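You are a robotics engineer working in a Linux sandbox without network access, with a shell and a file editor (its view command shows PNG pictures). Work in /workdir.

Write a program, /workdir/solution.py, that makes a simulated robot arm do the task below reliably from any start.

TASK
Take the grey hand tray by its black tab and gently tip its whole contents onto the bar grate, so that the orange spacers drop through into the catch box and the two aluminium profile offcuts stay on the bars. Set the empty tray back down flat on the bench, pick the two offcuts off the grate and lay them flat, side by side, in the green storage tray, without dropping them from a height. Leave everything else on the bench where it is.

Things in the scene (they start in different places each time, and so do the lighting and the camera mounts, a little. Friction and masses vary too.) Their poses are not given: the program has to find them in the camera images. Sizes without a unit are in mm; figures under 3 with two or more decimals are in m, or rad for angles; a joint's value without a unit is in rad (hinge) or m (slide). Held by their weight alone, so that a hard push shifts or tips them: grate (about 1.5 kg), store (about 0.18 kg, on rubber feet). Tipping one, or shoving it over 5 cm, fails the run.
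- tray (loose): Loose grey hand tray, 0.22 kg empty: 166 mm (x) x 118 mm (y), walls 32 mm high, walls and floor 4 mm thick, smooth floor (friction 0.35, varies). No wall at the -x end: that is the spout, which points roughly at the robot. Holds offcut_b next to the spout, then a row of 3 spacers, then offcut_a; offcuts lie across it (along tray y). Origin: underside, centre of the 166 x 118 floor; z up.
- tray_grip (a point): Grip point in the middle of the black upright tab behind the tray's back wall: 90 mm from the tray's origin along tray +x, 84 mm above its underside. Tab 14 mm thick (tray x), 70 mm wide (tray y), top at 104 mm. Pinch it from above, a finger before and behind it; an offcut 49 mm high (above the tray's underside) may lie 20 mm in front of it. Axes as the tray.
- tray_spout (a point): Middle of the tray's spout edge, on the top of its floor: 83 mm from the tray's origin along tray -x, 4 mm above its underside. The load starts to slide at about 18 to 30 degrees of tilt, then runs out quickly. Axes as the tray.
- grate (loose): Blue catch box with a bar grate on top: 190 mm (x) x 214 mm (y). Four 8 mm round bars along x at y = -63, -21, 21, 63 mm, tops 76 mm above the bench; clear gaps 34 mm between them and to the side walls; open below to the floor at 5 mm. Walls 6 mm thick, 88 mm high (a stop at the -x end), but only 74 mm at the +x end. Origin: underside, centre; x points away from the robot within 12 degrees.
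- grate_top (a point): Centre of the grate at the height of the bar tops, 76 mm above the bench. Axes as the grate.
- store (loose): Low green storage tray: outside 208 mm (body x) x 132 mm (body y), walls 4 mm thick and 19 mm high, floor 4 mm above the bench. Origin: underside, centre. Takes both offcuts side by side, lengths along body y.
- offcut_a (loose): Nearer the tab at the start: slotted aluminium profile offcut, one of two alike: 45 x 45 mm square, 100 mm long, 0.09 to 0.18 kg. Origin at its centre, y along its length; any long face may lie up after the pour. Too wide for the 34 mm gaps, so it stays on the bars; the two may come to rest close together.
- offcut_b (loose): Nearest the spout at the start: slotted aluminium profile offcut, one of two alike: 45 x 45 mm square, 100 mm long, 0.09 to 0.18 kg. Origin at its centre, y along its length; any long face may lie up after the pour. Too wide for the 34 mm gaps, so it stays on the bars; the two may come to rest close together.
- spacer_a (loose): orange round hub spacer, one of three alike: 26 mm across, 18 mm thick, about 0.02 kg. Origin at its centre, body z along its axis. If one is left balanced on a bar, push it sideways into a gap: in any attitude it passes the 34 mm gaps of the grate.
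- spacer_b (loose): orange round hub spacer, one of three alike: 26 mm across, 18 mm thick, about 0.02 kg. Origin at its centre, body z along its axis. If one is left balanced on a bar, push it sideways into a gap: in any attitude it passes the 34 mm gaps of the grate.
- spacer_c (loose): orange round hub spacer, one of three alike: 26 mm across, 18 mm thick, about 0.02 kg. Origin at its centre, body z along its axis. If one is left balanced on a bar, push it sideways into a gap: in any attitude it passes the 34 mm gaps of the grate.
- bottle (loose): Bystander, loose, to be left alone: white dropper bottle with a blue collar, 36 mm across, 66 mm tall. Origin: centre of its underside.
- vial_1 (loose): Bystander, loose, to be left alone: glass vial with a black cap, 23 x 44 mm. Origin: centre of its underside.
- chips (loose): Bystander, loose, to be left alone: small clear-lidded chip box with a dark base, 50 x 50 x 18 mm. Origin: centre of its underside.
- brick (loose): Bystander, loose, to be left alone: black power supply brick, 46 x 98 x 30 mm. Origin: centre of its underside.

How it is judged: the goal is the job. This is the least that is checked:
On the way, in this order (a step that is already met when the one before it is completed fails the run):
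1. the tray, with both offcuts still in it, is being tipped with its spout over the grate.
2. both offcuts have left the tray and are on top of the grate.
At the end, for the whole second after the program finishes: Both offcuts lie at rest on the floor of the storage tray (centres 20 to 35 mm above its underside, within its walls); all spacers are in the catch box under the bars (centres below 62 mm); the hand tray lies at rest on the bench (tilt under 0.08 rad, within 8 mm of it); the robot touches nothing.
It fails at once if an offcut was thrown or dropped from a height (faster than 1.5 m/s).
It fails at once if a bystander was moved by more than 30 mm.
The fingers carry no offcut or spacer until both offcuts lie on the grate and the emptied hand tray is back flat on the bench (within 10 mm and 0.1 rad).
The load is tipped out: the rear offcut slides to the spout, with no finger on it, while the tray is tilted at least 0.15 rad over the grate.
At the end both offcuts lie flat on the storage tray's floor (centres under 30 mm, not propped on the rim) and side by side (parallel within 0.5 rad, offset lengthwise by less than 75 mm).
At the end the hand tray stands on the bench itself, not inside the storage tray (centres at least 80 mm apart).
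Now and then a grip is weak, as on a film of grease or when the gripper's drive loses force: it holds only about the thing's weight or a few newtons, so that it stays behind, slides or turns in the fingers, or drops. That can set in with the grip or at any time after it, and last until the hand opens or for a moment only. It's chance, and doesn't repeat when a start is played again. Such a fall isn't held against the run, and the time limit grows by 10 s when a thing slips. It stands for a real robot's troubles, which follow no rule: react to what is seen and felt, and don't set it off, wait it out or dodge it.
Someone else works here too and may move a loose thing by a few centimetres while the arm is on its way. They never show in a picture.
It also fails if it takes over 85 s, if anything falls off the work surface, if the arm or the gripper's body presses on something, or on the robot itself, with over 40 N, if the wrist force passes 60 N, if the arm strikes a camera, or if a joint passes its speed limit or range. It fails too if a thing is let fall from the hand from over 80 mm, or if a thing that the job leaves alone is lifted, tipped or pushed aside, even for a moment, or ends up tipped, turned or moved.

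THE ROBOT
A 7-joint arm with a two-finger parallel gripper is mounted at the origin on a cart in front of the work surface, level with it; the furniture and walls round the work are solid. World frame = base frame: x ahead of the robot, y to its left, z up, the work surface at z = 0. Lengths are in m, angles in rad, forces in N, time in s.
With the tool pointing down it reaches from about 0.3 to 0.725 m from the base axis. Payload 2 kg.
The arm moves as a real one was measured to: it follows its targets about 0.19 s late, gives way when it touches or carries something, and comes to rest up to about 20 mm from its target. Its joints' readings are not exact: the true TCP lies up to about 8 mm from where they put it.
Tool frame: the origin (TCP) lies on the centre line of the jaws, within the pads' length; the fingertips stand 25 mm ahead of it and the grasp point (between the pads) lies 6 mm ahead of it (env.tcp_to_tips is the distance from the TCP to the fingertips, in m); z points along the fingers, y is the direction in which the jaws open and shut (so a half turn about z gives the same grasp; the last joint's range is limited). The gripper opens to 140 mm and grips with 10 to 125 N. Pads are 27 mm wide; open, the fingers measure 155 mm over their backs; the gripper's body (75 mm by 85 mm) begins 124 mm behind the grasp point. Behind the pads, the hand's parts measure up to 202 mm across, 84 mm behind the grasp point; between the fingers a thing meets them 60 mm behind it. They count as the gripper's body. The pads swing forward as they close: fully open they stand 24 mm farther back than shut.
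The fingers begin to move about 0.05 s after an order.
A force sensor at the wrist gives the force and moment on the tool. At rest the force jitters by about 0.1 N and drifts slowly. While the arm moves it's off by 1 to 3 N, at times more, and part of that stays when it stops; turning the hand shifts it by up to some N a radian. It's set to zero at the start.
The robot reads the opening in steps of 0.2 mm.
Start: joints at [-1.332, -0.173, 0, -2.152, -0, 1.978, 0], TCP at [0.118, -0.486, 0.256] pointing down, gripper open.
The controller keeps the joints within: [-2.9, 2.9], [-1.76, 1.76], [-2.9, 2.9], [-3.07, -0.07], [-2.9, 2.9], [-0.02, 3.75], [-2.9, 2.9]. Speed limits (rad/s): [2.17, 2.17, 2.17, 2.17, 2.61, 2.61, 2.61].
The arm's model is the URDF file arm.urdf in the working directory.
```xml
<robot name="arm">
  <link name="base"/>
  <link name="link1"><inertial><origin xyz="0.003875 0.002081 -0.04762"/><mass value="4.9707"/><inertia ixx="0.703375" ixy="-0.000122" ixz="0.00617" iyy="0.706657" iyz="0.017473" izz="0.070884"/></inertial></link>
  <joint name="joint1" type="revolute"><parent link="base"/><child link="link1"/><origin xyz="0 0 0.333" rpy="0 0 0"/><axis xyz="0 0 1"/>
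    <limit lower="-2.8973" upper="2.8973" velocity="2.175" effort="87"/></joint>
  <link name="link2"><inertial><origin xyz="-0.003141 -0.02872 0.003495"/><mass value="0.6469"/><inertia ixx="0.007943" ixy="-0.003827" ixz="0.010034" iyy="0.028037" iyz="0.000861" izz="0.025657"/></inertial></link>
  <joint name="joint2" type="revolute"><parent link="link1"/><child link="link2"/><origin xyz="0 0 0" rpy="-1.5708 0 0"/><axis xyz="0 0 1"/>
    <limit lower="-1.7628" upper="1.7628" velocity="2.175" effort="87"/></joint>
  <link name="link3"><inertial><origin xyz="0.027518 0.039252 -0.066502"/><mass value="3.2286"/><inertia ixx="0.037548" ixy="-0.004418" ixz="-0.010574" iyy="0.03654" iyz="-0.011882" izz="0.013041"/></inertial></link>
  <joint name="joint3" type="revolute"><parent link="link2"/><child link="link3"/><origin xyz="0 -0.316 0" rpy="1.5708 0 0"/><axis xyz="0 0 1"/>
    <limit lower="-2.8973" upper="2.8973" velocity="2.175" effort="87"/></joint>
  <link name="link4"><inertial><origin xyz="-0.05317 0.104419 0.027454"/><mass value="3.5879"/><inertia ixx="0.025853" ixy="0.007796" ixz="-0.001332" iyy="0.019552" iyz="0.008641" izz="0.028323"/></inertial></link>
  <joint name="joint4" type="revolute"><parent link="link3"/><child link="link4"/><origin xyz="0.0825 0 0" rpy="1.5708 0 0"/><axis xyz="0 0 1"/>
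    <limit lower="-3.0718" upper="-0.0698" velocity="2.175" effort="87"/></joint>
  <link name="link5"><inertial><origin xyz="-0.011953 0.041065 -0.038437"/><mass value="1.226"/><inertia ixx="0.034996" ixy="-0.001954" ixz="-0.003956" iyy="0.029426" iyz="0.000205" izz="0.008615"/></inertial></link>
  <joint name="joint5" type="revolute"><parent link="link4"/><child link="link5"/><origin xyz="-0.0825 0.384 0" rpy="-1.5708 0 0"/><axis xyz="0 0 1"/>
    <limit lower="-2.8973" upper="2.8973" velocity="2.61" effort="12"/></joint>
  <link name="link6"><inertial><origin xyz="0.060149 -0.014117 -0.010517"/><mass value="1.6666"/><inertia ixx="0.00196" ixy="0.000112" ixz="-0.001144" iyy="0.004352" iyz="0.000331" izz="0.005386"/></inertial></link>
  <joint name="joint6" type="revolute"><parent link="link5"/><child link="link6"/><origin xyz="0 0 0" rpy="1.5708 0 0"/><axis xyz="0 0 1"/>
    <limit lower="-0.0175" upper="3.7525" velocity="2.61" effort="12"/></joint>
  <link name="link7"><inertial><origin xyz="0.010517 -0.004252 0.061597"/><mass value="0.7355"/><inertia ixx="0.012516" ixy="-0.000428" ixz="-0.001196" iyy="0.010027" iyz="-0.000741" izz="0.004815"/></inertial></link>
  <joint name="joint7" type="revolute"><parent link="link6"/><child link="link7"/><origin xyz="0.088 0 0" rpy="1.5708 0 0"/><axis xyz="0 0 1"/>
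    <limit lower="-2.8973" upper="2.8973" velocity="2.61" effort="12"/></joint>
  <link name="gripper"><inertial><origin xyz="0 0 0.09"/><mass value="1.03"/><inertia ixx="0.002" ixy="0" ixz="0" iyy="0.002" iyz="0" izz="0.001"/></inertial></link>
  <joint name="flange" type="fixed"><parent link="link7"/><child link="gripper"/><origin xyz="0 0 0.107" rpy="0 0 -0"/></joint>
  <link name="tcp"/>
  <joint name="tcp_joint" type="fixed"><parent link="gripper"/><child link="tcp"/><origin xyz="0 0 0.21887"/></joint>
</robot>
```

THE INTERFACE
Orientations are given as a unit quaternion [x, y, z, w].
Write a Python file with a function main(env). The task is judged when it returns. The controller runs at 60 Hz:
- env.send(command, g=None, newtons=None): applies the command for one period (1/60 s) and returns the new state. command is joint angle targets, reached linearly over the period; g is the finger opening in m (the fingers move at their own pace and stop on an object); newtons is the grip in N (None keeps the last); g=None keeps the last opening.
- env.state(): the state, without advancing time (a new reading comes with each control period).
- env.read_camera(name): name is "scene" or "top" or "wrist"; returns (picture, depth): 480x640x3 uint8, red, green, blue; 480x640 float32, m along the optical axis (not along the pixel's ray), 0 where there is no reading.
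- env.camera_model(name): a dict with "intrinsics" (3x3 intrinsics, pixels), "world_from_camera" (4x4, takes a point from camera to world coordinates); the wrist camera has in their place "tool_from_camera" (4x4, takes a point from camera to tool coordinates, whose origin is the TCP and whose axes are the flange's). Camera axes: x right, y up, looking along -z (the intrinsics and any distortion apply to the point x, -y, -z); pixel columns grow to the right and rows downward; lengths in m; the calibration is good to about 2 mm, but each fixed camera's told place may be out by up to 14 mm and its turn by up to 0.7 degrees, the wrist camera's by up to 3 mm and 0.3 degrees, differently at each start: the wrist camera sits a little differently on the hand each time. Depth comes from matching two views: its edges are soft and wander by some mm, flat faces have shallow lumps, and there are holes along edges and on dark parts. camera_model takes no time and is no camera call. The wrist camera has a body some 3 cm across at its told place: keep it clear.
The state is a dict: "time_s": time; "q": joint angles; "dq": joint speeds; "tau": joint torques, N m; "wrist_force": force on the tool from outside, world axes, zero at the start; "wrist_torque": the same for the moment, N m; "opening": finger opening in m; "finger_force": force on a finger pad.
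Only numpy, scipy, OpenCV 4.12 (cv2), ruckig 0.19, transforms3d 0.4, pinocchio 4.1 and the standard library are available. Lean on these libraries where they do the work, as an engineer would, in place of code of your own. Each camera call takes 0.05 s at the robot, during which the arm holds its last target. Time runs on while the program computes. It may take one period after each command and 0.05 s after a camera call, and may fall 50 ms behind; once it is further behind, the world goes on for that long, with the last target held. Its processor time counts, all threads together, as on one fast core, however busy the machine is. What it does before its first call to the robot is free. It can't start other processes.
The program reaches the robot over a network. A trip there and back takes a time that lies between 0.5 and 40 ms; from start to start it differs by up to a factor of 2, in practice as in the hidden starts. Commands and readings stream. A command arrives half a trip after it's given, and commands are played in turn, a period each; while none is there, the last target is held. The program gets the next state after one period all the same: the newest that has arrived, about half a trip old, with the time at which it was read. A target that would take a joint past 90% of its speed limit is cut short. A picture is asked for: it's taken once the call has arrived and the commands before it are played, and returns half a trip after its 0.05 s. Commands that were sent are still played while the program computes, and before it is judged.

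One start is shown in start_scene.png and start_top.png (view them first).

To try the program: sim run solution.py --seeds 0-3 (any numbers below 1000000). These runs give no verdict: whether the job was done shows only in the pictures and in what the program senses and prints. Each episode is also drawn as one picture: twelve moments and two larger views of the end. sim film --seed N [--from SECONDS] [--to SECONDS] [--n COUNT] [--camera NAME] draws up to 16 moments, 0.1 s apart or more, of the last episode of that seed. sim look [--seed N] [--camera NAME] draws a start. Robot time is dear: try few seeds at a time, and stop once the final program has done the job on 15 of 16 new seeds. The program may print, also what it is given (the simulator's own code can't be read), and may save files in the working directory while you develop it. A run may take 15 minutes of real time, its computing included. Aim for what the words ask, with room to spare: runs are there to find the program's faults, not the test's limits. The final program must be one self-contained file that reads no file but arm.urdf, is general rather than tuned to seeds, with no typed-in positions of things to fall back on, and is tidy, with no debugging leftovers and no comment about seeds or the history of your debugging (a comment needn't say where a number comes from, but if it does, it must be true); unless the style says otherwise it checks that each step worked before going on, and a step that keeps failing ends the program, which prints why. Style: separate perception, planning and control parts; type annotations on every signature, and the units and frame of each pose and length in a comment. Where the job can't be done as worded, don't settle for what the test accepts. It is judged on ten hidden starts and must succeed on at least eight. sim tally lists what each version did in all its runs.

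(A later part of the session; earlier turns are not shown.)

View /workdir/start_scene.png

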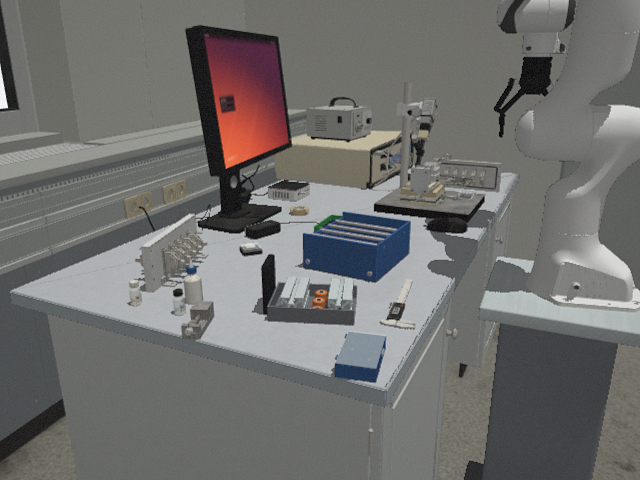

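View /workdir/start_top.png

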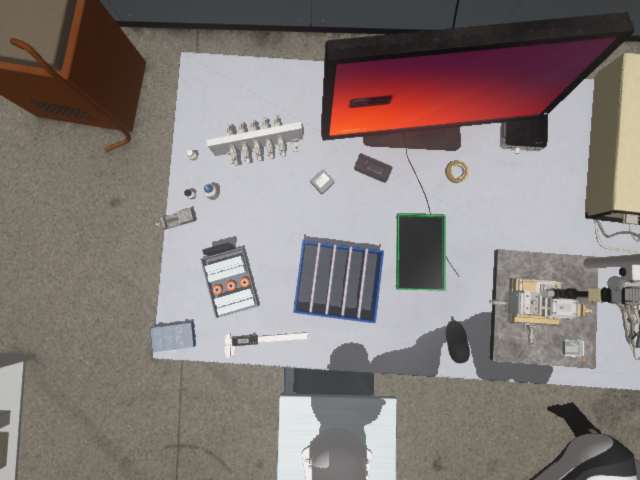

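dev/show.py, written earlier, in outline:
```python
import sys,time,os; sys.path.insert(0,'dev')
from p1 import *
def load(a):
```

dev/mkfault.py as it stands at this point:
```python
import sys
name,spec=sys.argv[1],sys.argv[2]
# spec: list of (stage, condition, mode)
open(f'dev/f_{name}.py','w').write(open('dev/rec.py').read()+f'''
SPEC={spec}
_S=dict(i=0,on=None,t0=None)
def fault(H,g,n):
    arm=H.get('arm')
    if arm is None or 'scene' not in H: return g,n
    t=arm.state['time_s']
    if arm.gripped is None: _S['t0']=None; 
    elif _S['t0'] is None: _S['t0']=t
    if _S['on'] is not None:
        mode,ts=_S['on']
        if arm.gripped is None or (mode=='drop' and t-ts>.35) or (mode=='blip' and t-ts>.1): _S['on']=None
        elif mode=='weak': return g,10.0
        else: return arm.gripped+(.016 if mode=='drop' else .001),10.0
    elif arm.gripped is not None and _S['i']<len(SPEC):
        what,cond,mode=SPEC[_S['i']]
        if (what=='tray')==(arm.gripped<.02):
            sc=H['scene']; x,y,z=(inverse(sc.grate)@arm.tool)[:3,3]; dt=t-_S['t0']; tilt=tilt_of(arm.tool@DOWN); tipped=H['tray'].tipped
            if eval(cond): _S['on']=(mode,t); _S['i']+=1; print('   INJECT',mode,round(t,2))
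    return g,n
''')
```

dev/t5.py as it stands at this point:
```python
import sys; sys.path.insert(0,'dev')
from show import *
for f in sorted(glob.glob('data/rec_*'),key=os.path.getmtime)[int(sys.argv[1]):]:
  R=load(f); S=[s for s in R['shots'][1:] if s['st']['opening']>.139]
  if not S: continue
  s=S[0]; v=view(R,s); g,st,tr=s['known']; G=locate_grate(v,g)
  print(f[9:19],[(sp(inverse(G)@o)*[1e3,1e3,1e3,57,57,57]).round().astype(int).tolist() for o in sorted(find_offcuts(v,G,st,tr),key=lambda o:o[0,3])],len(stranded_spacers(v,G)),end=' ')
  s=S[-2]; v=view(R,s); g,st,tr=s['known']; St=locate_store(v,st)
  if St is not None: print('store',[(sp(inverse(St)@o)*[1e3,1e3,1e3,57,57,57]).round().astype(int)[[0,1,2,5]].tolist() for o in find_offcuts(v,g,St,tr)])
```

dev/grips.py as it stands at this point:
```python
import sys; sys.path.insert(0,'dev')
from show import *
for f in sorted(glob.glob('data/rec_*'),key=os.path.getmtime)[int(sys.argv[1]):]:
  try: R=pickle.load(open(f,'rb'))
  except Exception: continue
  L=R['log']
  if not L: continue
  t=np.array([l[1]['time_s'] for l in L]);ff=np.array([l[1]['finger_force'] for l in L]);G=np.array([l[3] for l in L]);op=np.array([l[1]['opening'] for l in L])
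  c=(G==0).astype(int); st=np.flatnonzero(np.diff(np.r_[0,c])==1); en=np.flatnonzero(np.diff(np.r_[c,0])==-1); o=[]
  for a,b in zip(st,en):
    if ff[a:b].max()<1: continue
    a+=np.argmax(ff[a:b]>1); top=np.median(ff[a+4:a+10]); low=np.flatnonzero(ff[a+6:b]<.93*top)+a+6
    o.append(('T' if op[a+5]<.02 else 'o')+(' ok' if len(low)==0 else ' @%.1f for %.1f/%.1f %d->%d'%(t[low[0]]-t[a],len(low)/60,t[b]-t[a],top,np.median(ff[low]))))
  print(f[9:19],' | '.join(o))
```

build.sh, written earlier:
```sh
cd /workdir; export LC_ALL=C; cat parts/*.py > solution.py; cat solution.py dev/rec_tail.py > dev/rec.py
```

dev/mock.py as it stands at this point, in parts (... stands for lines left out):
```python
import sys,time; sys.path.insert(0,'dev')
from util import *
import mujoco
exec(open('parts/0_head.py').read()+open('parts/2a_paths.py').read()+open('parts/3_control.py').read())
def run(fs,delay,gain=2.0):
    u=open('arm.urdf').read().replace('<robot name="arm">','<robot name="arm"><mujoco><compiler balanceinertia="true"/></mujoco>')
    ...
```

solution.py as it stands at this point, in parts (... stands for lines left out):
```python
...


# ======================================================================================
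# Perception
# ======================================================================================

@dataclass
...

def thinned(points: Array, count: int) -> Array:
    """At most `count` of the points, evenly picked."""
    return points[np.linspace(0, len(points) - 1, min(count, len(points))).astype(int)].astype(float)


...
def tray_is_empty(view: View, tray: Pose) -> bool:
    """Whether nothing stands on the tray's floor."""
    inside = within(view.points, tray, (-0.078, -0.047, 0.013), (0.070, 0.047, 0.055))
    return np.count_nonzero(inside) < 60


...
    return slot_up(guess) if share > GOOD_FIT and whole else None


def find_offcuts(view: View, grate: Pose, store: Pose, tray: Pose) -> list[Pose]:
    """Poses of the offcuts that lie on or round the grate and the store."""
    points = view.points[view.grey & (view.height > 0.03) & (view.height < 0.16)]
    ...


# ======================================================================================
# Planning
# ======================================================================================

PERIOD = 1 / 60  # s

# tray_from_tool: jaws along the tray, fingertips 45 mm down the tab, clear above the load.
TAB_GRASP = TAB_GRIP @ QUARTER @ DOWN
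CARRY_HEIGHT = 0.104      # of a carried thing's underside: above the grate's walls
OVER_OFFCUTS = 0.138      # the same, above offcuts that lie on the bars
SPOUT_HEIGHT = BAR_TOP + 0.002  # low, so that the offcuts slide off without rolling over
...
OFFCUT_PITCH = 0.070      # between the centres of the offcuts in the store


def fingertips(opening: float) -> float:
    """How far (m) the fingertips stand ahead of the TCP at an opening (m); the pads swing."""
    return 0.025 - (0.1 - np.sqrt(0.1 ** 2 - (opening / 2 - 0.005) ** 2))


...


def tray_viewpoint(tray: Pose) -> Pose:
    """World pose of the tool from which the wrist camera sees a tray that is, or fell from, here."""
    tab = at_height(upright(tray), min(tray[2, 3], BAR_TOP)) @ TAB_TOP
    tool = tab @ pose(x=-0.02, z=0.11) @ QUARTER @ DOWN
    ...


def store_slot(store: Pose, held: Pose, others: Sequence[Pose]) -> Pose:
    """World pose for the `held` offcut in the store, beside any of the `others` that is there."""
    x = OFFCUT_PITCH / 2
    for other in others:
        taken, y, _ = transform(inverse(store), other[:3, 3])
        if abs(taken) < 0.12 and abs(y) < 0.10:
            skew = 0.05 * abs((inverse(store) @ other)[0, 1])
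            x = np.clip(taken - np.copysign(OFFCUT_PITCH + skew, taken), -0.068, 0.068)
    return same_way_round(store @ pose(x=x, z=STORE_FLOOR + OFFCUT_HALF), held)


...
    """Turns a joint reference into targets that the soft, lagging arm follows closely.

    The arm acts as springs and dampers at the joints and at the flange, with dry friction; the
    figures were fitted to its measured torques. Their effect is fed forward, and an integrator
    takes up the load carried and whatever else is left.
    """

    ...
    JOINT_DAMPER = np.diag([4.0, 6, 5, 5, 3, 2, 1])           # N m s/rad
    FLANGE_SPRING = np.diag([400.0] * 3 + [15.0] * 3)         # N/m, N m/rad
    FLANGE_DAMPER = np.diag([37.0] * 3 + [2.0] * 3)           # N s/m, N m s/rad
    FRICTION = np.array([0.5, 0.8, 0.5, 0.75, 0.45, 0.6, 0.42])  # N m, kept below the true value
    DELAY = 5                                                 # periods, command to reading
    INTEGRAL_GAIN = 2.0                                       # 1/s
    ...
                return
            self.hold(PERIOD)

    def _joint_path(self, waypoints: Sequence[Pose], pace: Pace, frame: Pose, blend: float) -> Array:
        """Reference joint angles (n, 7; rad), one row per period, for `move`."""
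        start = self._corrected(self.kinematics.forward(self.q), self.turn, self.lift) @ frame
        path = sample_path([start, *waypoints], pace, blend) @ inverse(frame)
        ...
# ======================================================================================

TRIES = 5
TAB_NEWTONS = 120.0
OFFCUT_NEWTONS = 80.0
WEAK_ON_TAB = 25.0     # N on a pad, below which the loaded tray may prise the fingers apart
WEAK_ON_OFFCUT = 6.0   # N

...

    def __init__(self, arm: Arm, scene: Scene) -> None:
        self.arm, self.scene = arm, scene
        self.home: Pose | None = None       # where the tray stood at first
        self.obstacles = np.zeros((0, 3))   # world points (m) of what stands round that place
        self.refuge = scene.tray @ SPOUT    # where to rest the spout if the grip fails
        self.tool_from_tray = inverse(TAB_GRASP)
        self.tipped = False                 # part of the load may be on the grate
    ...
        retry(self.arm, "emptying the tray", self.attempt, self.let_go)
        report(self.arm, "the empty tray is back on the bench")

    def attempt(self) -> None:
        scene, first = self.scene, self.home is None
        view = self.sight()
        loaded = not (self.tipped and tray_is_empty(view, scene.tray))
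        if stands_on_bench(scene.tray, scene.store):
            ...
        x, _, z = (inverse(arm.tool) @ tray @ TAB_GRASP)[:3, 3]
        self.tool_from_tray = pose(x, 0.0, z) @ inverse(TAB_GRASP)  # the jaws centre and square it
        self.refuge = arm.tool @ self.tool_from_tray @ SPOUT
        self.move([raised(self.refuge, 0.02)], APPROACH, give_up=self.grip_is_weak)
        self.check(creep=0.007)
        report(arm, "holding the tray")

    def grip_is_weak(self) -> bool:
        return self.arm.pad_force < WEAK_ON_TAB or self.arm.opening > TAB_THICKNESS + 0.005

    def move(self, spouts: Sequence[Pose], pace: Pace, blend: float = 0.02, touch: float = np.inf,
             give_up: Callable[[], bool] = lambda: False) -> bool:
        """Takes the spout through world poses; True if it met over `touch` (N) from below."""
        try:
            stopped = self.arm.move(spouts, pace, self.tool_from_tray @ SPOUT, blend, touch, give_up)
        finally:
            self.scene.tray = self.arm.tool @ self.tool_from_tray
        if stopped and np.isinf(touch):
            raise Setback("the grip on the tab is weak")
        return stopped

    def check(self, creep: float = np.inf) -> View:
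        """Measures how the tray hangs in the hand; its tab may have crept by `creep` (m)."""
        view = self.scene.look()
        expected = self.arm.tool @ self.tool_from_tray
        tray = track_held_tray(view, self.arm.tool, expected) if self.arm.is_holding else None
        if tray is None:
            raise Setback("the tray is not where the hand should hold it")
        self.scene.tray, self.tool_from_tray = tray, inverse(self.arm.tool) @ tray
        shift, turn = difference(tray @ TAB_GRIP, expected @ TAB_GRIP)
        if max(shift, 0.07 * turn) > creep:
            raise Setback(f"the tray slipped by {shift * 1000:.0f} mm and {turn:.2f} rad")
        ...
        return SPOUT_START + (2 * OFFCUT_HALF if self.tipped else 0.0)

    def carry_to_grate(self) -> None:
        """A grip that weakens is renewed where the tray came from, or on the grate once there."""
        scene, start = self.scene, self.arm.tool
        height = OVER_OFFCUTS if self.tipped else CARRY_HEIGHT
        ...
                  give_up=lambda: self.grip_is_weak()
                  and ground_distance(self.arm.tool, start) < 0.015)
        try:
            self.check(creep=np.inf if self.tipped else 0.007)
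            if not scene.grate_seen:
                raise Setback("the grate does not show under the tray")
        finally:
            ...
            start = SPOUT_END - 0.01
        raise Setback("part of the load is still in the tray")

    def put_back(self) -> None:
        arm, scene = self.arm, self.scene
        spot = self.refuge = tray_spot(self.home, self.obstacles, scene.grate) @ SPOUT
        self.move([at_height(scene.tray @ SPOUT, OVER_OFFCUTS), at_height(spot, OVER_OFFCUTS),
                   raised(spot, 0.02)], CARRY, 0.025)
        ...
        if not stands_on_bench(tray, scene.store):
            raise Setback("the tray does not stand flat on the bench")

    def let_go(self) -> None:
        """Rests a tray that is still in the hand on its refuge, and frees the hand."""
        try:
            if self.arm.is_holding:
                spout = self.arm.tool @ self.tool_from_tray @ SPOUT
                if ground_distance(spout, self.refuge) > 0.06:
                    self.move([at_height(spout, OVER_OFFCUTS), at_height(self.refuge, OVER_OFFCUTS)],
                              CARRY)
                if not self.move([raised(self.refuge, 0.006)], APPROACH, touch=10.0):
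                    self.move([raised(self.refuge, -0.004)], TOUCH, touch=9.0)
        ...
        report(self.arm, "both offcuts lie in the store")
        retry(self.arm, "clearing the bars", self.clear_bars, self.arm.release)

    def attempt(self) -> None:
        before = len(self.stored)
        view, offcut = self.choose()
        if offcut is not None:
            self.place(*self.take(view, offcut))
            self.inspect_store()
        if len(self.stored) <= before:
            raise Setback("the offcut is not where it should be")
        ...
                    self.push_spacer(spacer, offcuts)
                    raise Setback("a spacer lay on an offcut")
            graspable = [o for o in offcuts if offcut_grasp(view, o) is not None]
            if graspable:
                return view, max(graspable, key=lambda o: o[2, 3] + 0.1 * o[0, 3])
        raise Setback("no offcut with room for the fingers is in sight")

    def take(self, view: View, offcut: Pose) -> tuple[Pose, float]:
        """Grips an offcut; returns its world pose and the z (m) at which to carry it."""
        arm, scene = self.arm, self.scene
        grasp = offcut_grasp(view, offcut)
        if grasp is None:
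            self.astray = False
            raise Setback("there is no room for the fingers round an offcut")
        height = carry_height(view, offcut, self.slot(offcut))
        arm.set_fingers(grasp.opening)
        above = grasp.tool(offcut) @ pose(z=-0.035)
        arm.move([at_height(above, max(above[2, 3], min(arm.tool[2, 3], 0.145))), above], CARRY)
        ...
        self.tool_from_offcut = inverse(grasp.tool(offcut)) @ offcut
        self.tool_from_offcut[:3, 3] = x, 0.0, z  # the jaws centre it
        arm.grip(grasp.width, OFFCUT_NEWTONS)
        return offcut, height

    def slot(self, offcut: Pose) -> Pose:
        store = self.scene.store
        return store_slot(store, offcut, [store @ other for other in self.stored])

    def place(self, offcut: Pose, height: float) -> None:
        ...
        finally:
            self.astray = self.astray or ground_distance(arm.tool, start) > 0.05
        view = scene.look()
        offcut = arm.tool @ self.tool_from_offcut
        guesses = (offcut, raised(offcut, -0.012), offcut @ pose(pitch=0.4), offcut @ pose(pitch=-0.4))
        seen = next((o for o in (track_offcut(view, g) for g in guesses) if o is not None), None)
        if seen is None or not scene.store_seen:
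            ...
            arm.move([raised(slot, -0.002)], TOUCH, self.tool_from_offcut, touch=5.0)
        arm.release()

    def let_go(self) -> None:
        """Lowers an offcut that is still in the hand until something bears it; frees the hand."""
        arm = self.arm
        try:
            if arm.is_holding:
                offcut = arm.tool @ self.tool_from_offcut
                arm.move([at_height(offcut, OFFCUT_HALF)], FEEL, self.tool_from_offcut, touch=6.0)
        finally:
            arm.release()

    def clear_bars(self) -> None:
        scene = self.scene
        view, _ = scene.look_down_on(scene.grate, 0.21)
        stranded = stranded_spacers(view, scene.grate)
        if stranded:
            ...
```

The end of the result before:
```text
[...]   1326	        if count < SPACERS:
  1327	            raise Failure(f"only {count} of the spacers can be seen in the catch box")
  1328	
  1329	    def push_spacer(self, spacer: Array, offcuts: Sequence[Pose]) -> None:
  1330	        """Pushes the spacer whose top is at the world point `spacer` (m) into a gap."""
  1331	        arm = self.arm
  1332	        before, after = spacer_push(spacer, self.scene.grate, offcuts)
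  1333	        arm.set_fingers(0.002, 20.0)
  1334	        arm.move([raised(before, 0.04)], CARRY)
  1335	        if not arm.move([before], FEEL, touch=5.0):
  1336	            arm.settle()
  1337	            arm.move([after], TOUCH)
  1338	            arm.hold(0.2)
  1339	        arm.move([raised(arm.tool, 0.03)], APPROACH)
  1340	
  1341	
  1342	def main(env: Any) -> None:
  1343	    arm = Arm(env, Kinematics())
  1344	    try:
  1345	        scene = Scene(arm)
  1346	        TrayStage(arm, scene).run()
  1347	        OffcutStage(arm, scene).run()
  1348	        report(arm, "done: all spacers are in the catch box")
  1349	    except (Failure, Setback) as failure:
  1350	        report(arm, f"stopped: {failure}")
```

```bash
cd /workdir; python - <<'E'
def sub(p,a,b):
    s=open(p).read(); assert a in s,(p,a); open(p,'w').write(s.replace(a,b))
def span(p,a,b,new):
    s=open(p).read(); i=s.index(a); j=s.index(b,i); open(p,'w').write(s[:i]+new+s[j:])
p='parts/4_task.py'
sub(p,"self.move([raised(self.refuge, 0.02)], APPROACH, give_up=self.grip_is_weak)","self.lift([raised(self.refuge, 0.02)], APPROACH)")
span(p,"    def grip_is_weak","    def check(",'''    def move(self, spouts: Sequence[Pose], pace: Pace, blend: float = 0.02, touch: float = np.inf,
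             until: Callable[[], bool] = lambda: False) -> bool:
        """`Arm.move` for the spout of the held tray."""
        try:
            return self.arm.move(spouts, pace, self.tool_from_tray @ SPOUT, blend, touch, until)
        finally:
            self.scene.tray = self.arm.tool @ self.tool_from_tray

    def lift(self, spouts: Sequence[Pose], pace: Pace) -> None:
        """Like `move`, but gives up if the grip weakens while the tray can go straight down."""
        arm, start = self.arm, self.arm.tool

        def should_regrip() -> bool:
            weak = arm.pad_force < WEAK_ON_TAB or arm.opening > TAB_THICKNESS + 0.005
            return weak and ground_distance(arm.tool, start) < 0.015

        if self.move(spouts, pace, 0.012, until=should_regrip):
            raise Setback("the grip on the tab is weak")

''')
span(p,'        """A grip that weakens is renewed','        try:\n            self.check(creep=np.inf','''        """Brings the tray level over the grate, which then becomes its refuge."""
        scene = self.scene
        height = OVER_OFFCUTS if self.tipped else CARRY_HEIGHT
        self.lift([at_height(upright(scene.tray @ SPOUT), height),
                   pouring(scene.grate, self.spout_start, height, 0.0)], CARRY)
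''')
sub(p,'''                    self.move([at_height(spout, OVER_OFFCUTS), at_height(self.refuge, OVER_OFFCUTS)],
                              CARRY)''','''                    self.move([at_height(p, OVER_OFFCUTS) for p in (spout, self.refuge)], CARRY)''')
sub(p,'''            self.place(*self.take(view, offcut))
''','''            height = carry_height(view, offcut, self.slot(offcut))
            self.take(view, offcut)
            self.lift(height)
            self.place()
''')
sub(p,'''    def take(self, view: View, offcut: Pose) -> tuple[Pose, float]:
        """Grips an offcut; returns its world pose and the z (m) at which to carry it."""''','''    def take(self, view: View, offcut: Pose) -> None:
        """Grips the offcut at this world pose, after a second look from close above it."""''')
sub(p,'''        height = carry_height(view, offcut, self.slot(offcut))
        arm.set_fingers(grasp''','''        arm.set_fingers(grasp''')
span(p,"        return offcut, height\n","    def let_go(self) -> None:\n        \"\"\"Lowers an offcut",'''
    @property
    def held(self) -> Pose:
        """World pose of the offcut in the hand."""
        return self.arm.tool @ self.tool_from_offcut

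    def slot(self, offcut: Pose) -> Pose:
        """World pose of the place in the store for an offcut now at the world pose `offcut`."""
        store = self.scene.store
        return store_slot(store, offcut, [store @ other for other in self.stored])

    def check(self, creep: float = np.inf) -> None:
        """Measures how the offcut sits in the hand; it may have crept by `creep` (m)."""
        view = self.scene.look()
        seen = track_held_offcut(view, self.held) if self.arm.is_holding else None
        if seen is None:
            raise Setback("the offcut is not where the hand should hold it")
        shift = (inverse(self.arm.tool) @ seen)[2, 3] - self.tool_from_offcut[2, 3]
        self.tool_from_offcut = inverse(self.arm.tool) @ seen
        if shift > creep:
            raise Setback(f"the offcut slipped by {shift * 1000:.0f} mm")

    def lift(self, height: float) -> None:
        """Raises the held offcut's centre to z = `height` (m) and checks that the grip holds."""
        arm = self.arm
        if arm.move([at_height(self.held, height)], CARRY, self.tool_from_offcut,
                    until=lambda: arm.pad_force < WEAK_ON_OFFCUT):
            raise Setback("the grip on the offcut is weak")
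        self.check(creep=0.005)

    def place(self) -> None:
        """Carries the held offcut to the store, and lowers it until the floor bears it."""
        arm, self.astray = self.arm, True
        slot = self.slot(self.held)
        arm.move([at_height(slot, self.held[2, 3]), raised(slot, HOVER)], CARRY,
                 self.tool_from_offcut, 0.012)
        self.check()
        if not self.scene.store_seen:
            raise Setback("the store does not show under the offcut")
        slot = self.slot(self.held)
        if not arm.move([raised(slot, HOVER - 0.005), raised(slot, 0.008)], APPROACH,
                        self.tool_from_offcut, touch=9.0):
            arm.move([raised(slot, -0.002)], TOUCH, self.tool_from_offcut, touch=5.0)
        arm.release()

''')
sub(p,'''                offcut = arm.tool @ self.tool_from_offcut
                arm.move([at_height(offcut, OFFCUT_HALF)], FEEL, self.tool_from_offcut, touch=6.0)''','''                arm.move([at_height(self.held, OFFCUT_HALF)], FEEL, self.tool_from_offcut,
                         touch=6.0)''')
sub(p,'''TAB_NEWTONS = 120.0
OFFCUT_NEWTONS = 80.0
''','''TAB_NEWTONS = 120.0    # firm, since the loaded tray hangs out from its tab
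OFFCUT_NEWTONS = 80.0
''')
sub(p,"self.refuge = scene.tray @ SPOUT    # where to rest the spout if the grip fails","self.refuge = scene.tray @ SPOUT    # world pose to rest the spout at if the grip fails")
sub(p,"self.home: Pose | None = None       # where the tray stood at first","self.home: Pose | None = None       # world pose at which the tray stood at first")
sub(p,'''    def attempt(self) -> None:
        scene, first''','''    def attempt(self) -> None:
        """Does what is left of the stage, going by where the tray is and what it holds."""
        scene, first''')
sub(p,'''    def attempt(self) -> None:
        before''','''    def attempt(self) -> None:
        """Gets one more offcut into the store."""
        before''')
sub(p,'''    def put_back(self) -> None:
''','''    def put_back(self) -> None:
        """Sets the tray down at, or as near as there is room to, the place it came from."""
''')
sub(p,'''    def clear_bars(self) -> None:
''','''    def clear_bars(self) -> None:
        """Pushes in any spacer left on a bar, and counts those in the box."""
''')
sub(p,'''            if graspable:
''','''            if graspable:  # the one on top, or else the one nearer the store's far end
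'''.replace("the one on top, or else the one nearer the store's far end","the one on top, or else the farther one"))
p='parts/1b_perception.py'
sub(p,'np.count_nonzero(inside) < 60','np.count_nonzero(inside) < 150')
sub(p,'''def find_offcuts(''','''def track_held_offcut(view: View, expected: Pose) -> Pose | None:
    """The pose of an offcut in the hand; it may have slid or rolled from `expected`."""
    for slide, roll in ((0.0, 0.0), (0.012, 0.0), (0.005, 0.4), (0.005, -0.4)):
        offcut = track_offcut(view, raised(expected, -slide) @ pose(pitch=roll))
        if offcut is not None:
            return offcut
    return None


def find_offcuts(''')
p='parts/1_perception.py'
sub(p,'''    return points[np.linspace(0, len(points) - 1, min(count, len(points))).astype(int)].astype(float)''','''    picks = np.linspace(0, len(points) - 1, min(count, len(points))).astype(int)
    return points[picks].astype(float)''')
sub(p,'''# Perception
# ====''','''# Perception (poses and points are in the world frame, in m, unless another is named)
# ====''')
sub('parts/2a_paths.py','''# Planning
''','''# Planning (poses are in the world frame unless another is named; lengths in m)
''')
p='parts/2b_plans.py'
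sub(p,'''"""World pose of the tool from which the wrist camera sees a tray that is, or fell from, here."""''','''"""World pose of the tool for a look at a tray that is at, or fell from, this pose."""''')
span(p,'CARRY_HEIGHT = ','\n\ndef fingertips','''CARRY_HEIGHT = 0.104            # m, world z of the tray's underside: above the grate's walls
OVER_OFFCUTS = 0.138            # m, the same, above offcuts that lie on the bars
SPOUT_HEIGHT = BAR_TOP + 0.002  # m, world z: low, so that the offcuts slide off without rolling
SPOUT_START = -0.020            # m, grate x: leaves room for one offcut before the stop
SPOUT_END = 0.070               # m, grate x: leaves room for both, with the spacers between
SAFE_TILT = 0.20                # rad, short of where the load starts to slide
POUR_TILT = 0.63                # rad, well past it
PAD_OVERLAP = 0.026             # m, of the pads on an offcut: the tips stay above the store's rim
HOVER = 0.057                   # m above its place in the store, an offcut clears the other one
OFFCUT_PITCH = 0.070            # m, store x, between the centres of the two offcuts
''')
span(p,'    for other in others:','    return same_way_round(store','''    for other in others:
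        taken, skew = other[0, 3], 0.05 * abs(other[0, 1])
        x = np.clip(taken - np.copysign(OFFCUT_PITCH + skew, taken), -0.068, 0.068)
''')
sub(p,'''beside any of the `others` that is there."""''','''beside any `others` (store frame)."""''')
sub('parts/4_task.py','''        store = self.scene.store
        return store_slot(store, offcut, [store @ other for other in self.stored])''','''        return store_slot(self.scene.store, offcut, self.stored)''')
sub('parts/3b_arm.py','''pace: Pace, frame: Pose, blend: float) -> Array:''','''pace: Pace, frame: Pose,
                    blend: float) -> Array:''')
p='parts/3_control.py'
sub(p,'''figures were fitted to its measured torques. Their effect is fed forward, and an integrator
    takes up the load carried and whatever else is left.''','''figures are round values that agree with its measured torques. Their effect is fed forward,
    and an integrator takes up the load carried and whatever else is left.''')
sub(p,'# N m, kept below the true value','# N m, on the low side')
E
sh dev/build.sh; awk 'length>100{print FILENAME": "FNR": "length}' solution.py
python - <<'E'
import sys; sys.path.insert(0,'dev')
from show import *
R=load('-1'); L=R['log']; k=Kinematics(); S=Servo; g=lambda n:np.array([l[1][n] for l in L]); Q,V,T=g('q'),g('dq'),g('tau'); C=np.array([l[0] for l in L])
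for dl in (4,5,6):
  r=[]
  for i in range(dl,len(L),3):
    J=k.jacobian(Q[i],k.flange).copy(); r.append(T[i]-pin.computeGeneralizedGravity(k.model,k.data,Q[i])-(S.JOINT_SPRING+J.T@S.FLANGE_SPRING@J)@(C[i-dl]-Q[i])+(S.JOINT_DAMPER+J.T@S.FLANGE_DAMPER@J)@V[i])
  print(dl,np.median(np.abs(r),0))
E
python dev/mkfault.py g "[('tray','tilt>0.6','drop'),('off','z>0.13','blip')]"; sim run dev/f_g.py --seeds 40;  sim run dev/rec.py --seeds 41-43; python dev/t5.py -4; python dev/grips.py -4
```

```text
4 [0.074  0.3836 0.0806 0.2821 0.0324 0.1069 0.0327]
5 [0.0481 0.2651 0.0685 0.1877 0.0231 0.0648 0.0272]
6 [0.0307 0.1576 0.0529 0.0788 0.0147 0.04   0.0163]
seed 40: ran (37.18 s, 1.83 s of it while the program computed)
  peaks (forces smoothed over 0.04 s; joint_speed as a share of its limit): {'wrist_N': 7.41, 'joint_speed': 0.6}
  printed:
      7.4 s  holding the tray
       INJECT drop 15.11
     15.9 s  emptying the tray: it slipped from the fingers
     20.2 s  emptying the tray: the tray is not in sight
     24.8 s  emptying the tray: the tray is not in sight
     29.5 s  emptying the tray: the tray is not in sight
     34.2 s  emptying the tray: the tray is not in sight
    Stopped: emptying the tray failed 5 times
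    /workdir/data/rec_9218628628.pkl
seed 40 drawn, picture: /workdir/pics/film_26_40.png
1 run
seed 41: ran (48.83 s, 0.78 s of it while the program computed)
  peaks (forces smoothed over 0.04 s; joint_speed as a share of its limit): {'wrist_N': 8.82, 'joint_speed': 0.54}; upsets: ['grate was moved 15 mm at 1.4 s']
  printed:
      7.3 s  holding the tray
     17.0 s  the tray is empty
     21.9 s  the empty tray is back on the bench
     45.6 s  both offcuts lie in the store
     47.2 s  done
    /workdir/data/rec_9218712602.pkl
seed 42: ran (49.65 s, 0.92 s of it while the program computed)
  peaks (forces smoothed over 0.04 s; joint_speed as a share of its limit): {'wrist_N': 9.28, 'joint_speed': 0.54}
  printed:
      7.3 s  holding the tray
     17.1 s  the tray is empty
     22.5 s  the empty tray is back on the bench
     46.3 s  both offcuts lie in the store
     47.9 s  done
    /workdir/data/rec_9218714932.pkl
seed 43: ran (57.72 s, 1.03 s of it while the program computed)
  peaks (forces smoothed over 0.04 s; joint_speed as a share of its limit): {'wrist_N': 9.67, 'joint_speed': 0.55}
  printed:
      7.1 s  emptying the tray: the tray slipped by 20 mm and 0.00 rad
     14.0 s  holding the tray
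     24.1 s  the tray is empty
     29.7 s  the empty tray is back on the bench
     54.1 s  both offcuts lie in the store
     55.9 s  done
    /workdir/data/rec_9218731117.pkl
seed 41 drawn, picture: /workdir/pics/film_29_41.png
seed 42 drawn, picture: /workdir/pics/film_29_42.png
seed 43 drawn, picture: /workdir/pics/film_29_43.png
3 run
9218712602 [[-67, -5, 98, 0, 0, 1], [0, -2, 98, 0, 0, -1]] 0 store [[-33, 1, 27, -1], [36, 2, 27, 0]]
9218714932 [[-67, -3, 98, 0, 0, 0], [-1, 0, 98, 0, 0, 0]] 0 store [[-32, 1, 26, 0], [36, -1, 27, 0]]
9218731117 [[-67, 2, 98, 0, 0, -1], [-3, -5, 98, 0, 0, 0]] 0 store [[-34, 2, 27, 0], [36, 2, 27, 0]]
9218628628 T @7.5 for 0.1/8.9 117->47
9218712602 T ok | o ok | o ok
9218714932 T ok | o ok | o ok
9218731117 T @0.3 for 1.9/2.3 117->37 | T ok | o ok | o ok
```

View /workdir/pics/film_26_40.png

```bash
cd /workdir; python dev/show.py 9218628628 "range(5,8)"; sim tally | tail -8
```

View /workdir/data/m.png

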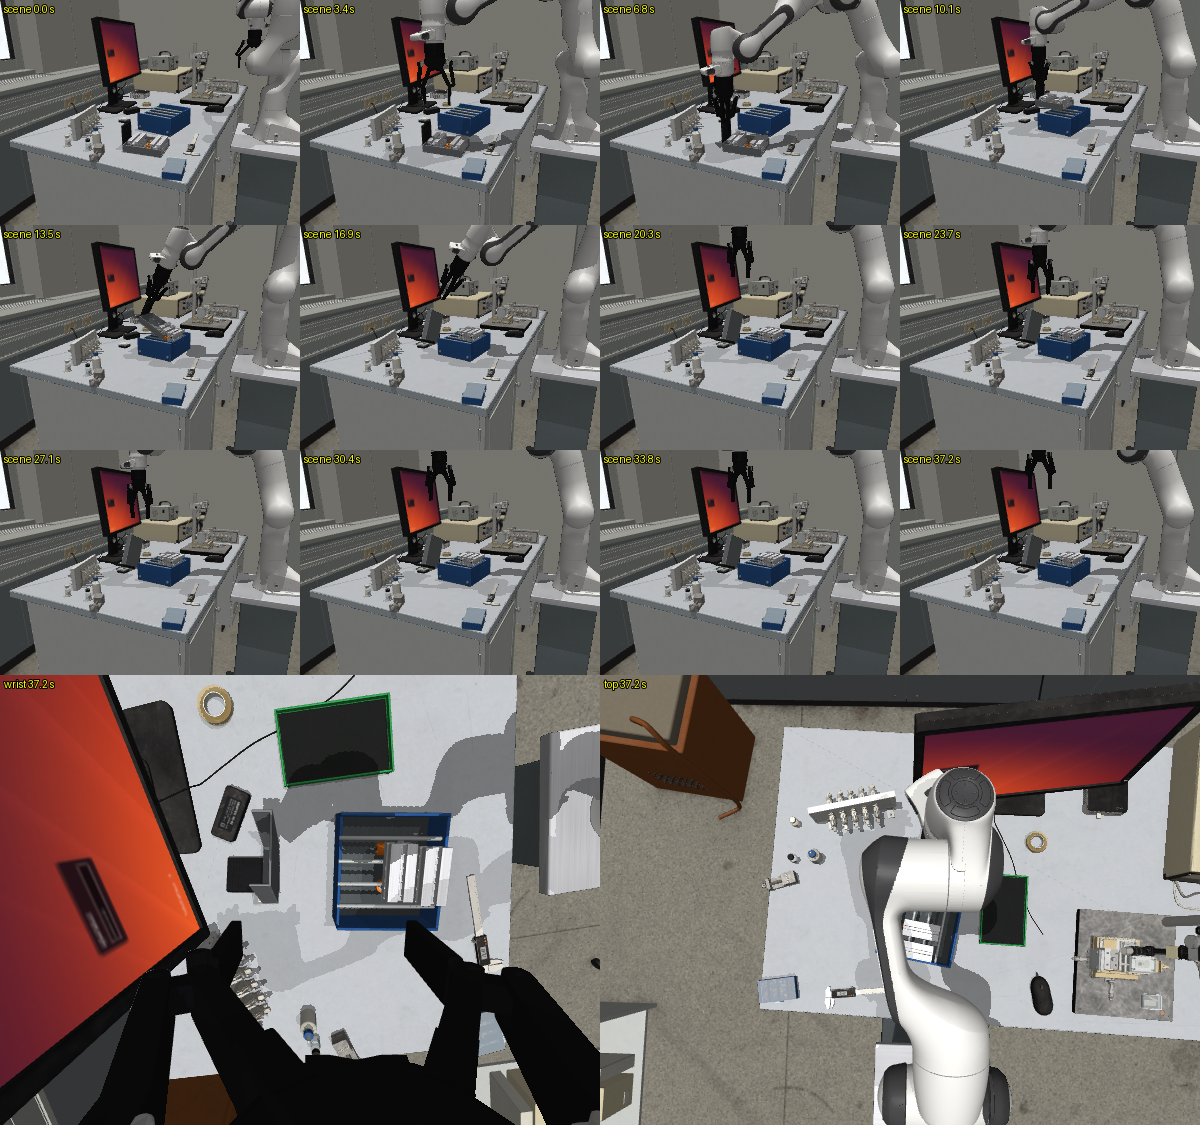

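```text
5 11.3 tray [ 0.5551  0.0244  0.0989  0.0005 -0.1928 -0.1897] 0.91 inhand [ 0.0005 -0.0001  0.0013  0.0086  0.0035 -0.0018] grate [ 0.4974  0.0353 -0.1891]
6 19.0 tray [ 0.6363 -0.0028  0.102   0.0185 -0.4891 -0.2728] 0.0 inhand  grate [ 0.4968  0.034  -0.1926]
     off [ 0.4876  0.0311  0.0984 -0.0005 -0.0022 -0.1974]
     off [ 0.4314  0.0481  0.0984 -0.0009  0.0035 -0.1943]
7 20.2 tray [ 0.63    0.0107  0.1281  0.001  -0.6296 -0.1893] 0.0 inhand  grate [ 0.4967  0.0343 -0.1899]
     off [ 0.4874  0.0318  0.0984 -0.0049 -0.0085 -0.1826]
     off [ 0.4314  0.0494  0.0984 -0.0045  0.0027 -0.2085]
version 11, dev/f_b.py: 1 runs, on seeds 34; peak wrist force 10 N, highest fall 112 mm, largest shift of a thing to be left alone 0 mm
version 12, dev/f_e.py: 1 runs, on seeds 35; peak wrist force 10 N, highest fall 582 mm, largest shift of a thing to be left alone 0 mm
version 13, dev/f_f.py: 1 runs, on seeds 36; peak wrist force 10 N, highest fall 44 mm, largest shift of a thing to be left alone 0 mm
version 14, dev/f_s.py: 1 runs, on seeds 5; peak wrist force 13 N, highest fall 42 mm, largest shift of a thing to be left alone 0 mm
version 15, dev/rec.py: 3 runs, on seeds 1,14,30; peak wrist force 12 N, highest fall 51 mm, largest shift of a thing to be left alone 0 mm
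version 16, dev/f_g.py: 1 runs, on seeds 40; peak wrist force 7 N, highest fall 48 mm, largest shift of a thing to be left alone 8 mm
version 17, dev/rec.py: 3 runs, on seeds 41-43; peak wrist force 10 N, highest fall 49 mm, largest shift of a thing to be left alone 0 mm
The program as it stands hasn't run.
```

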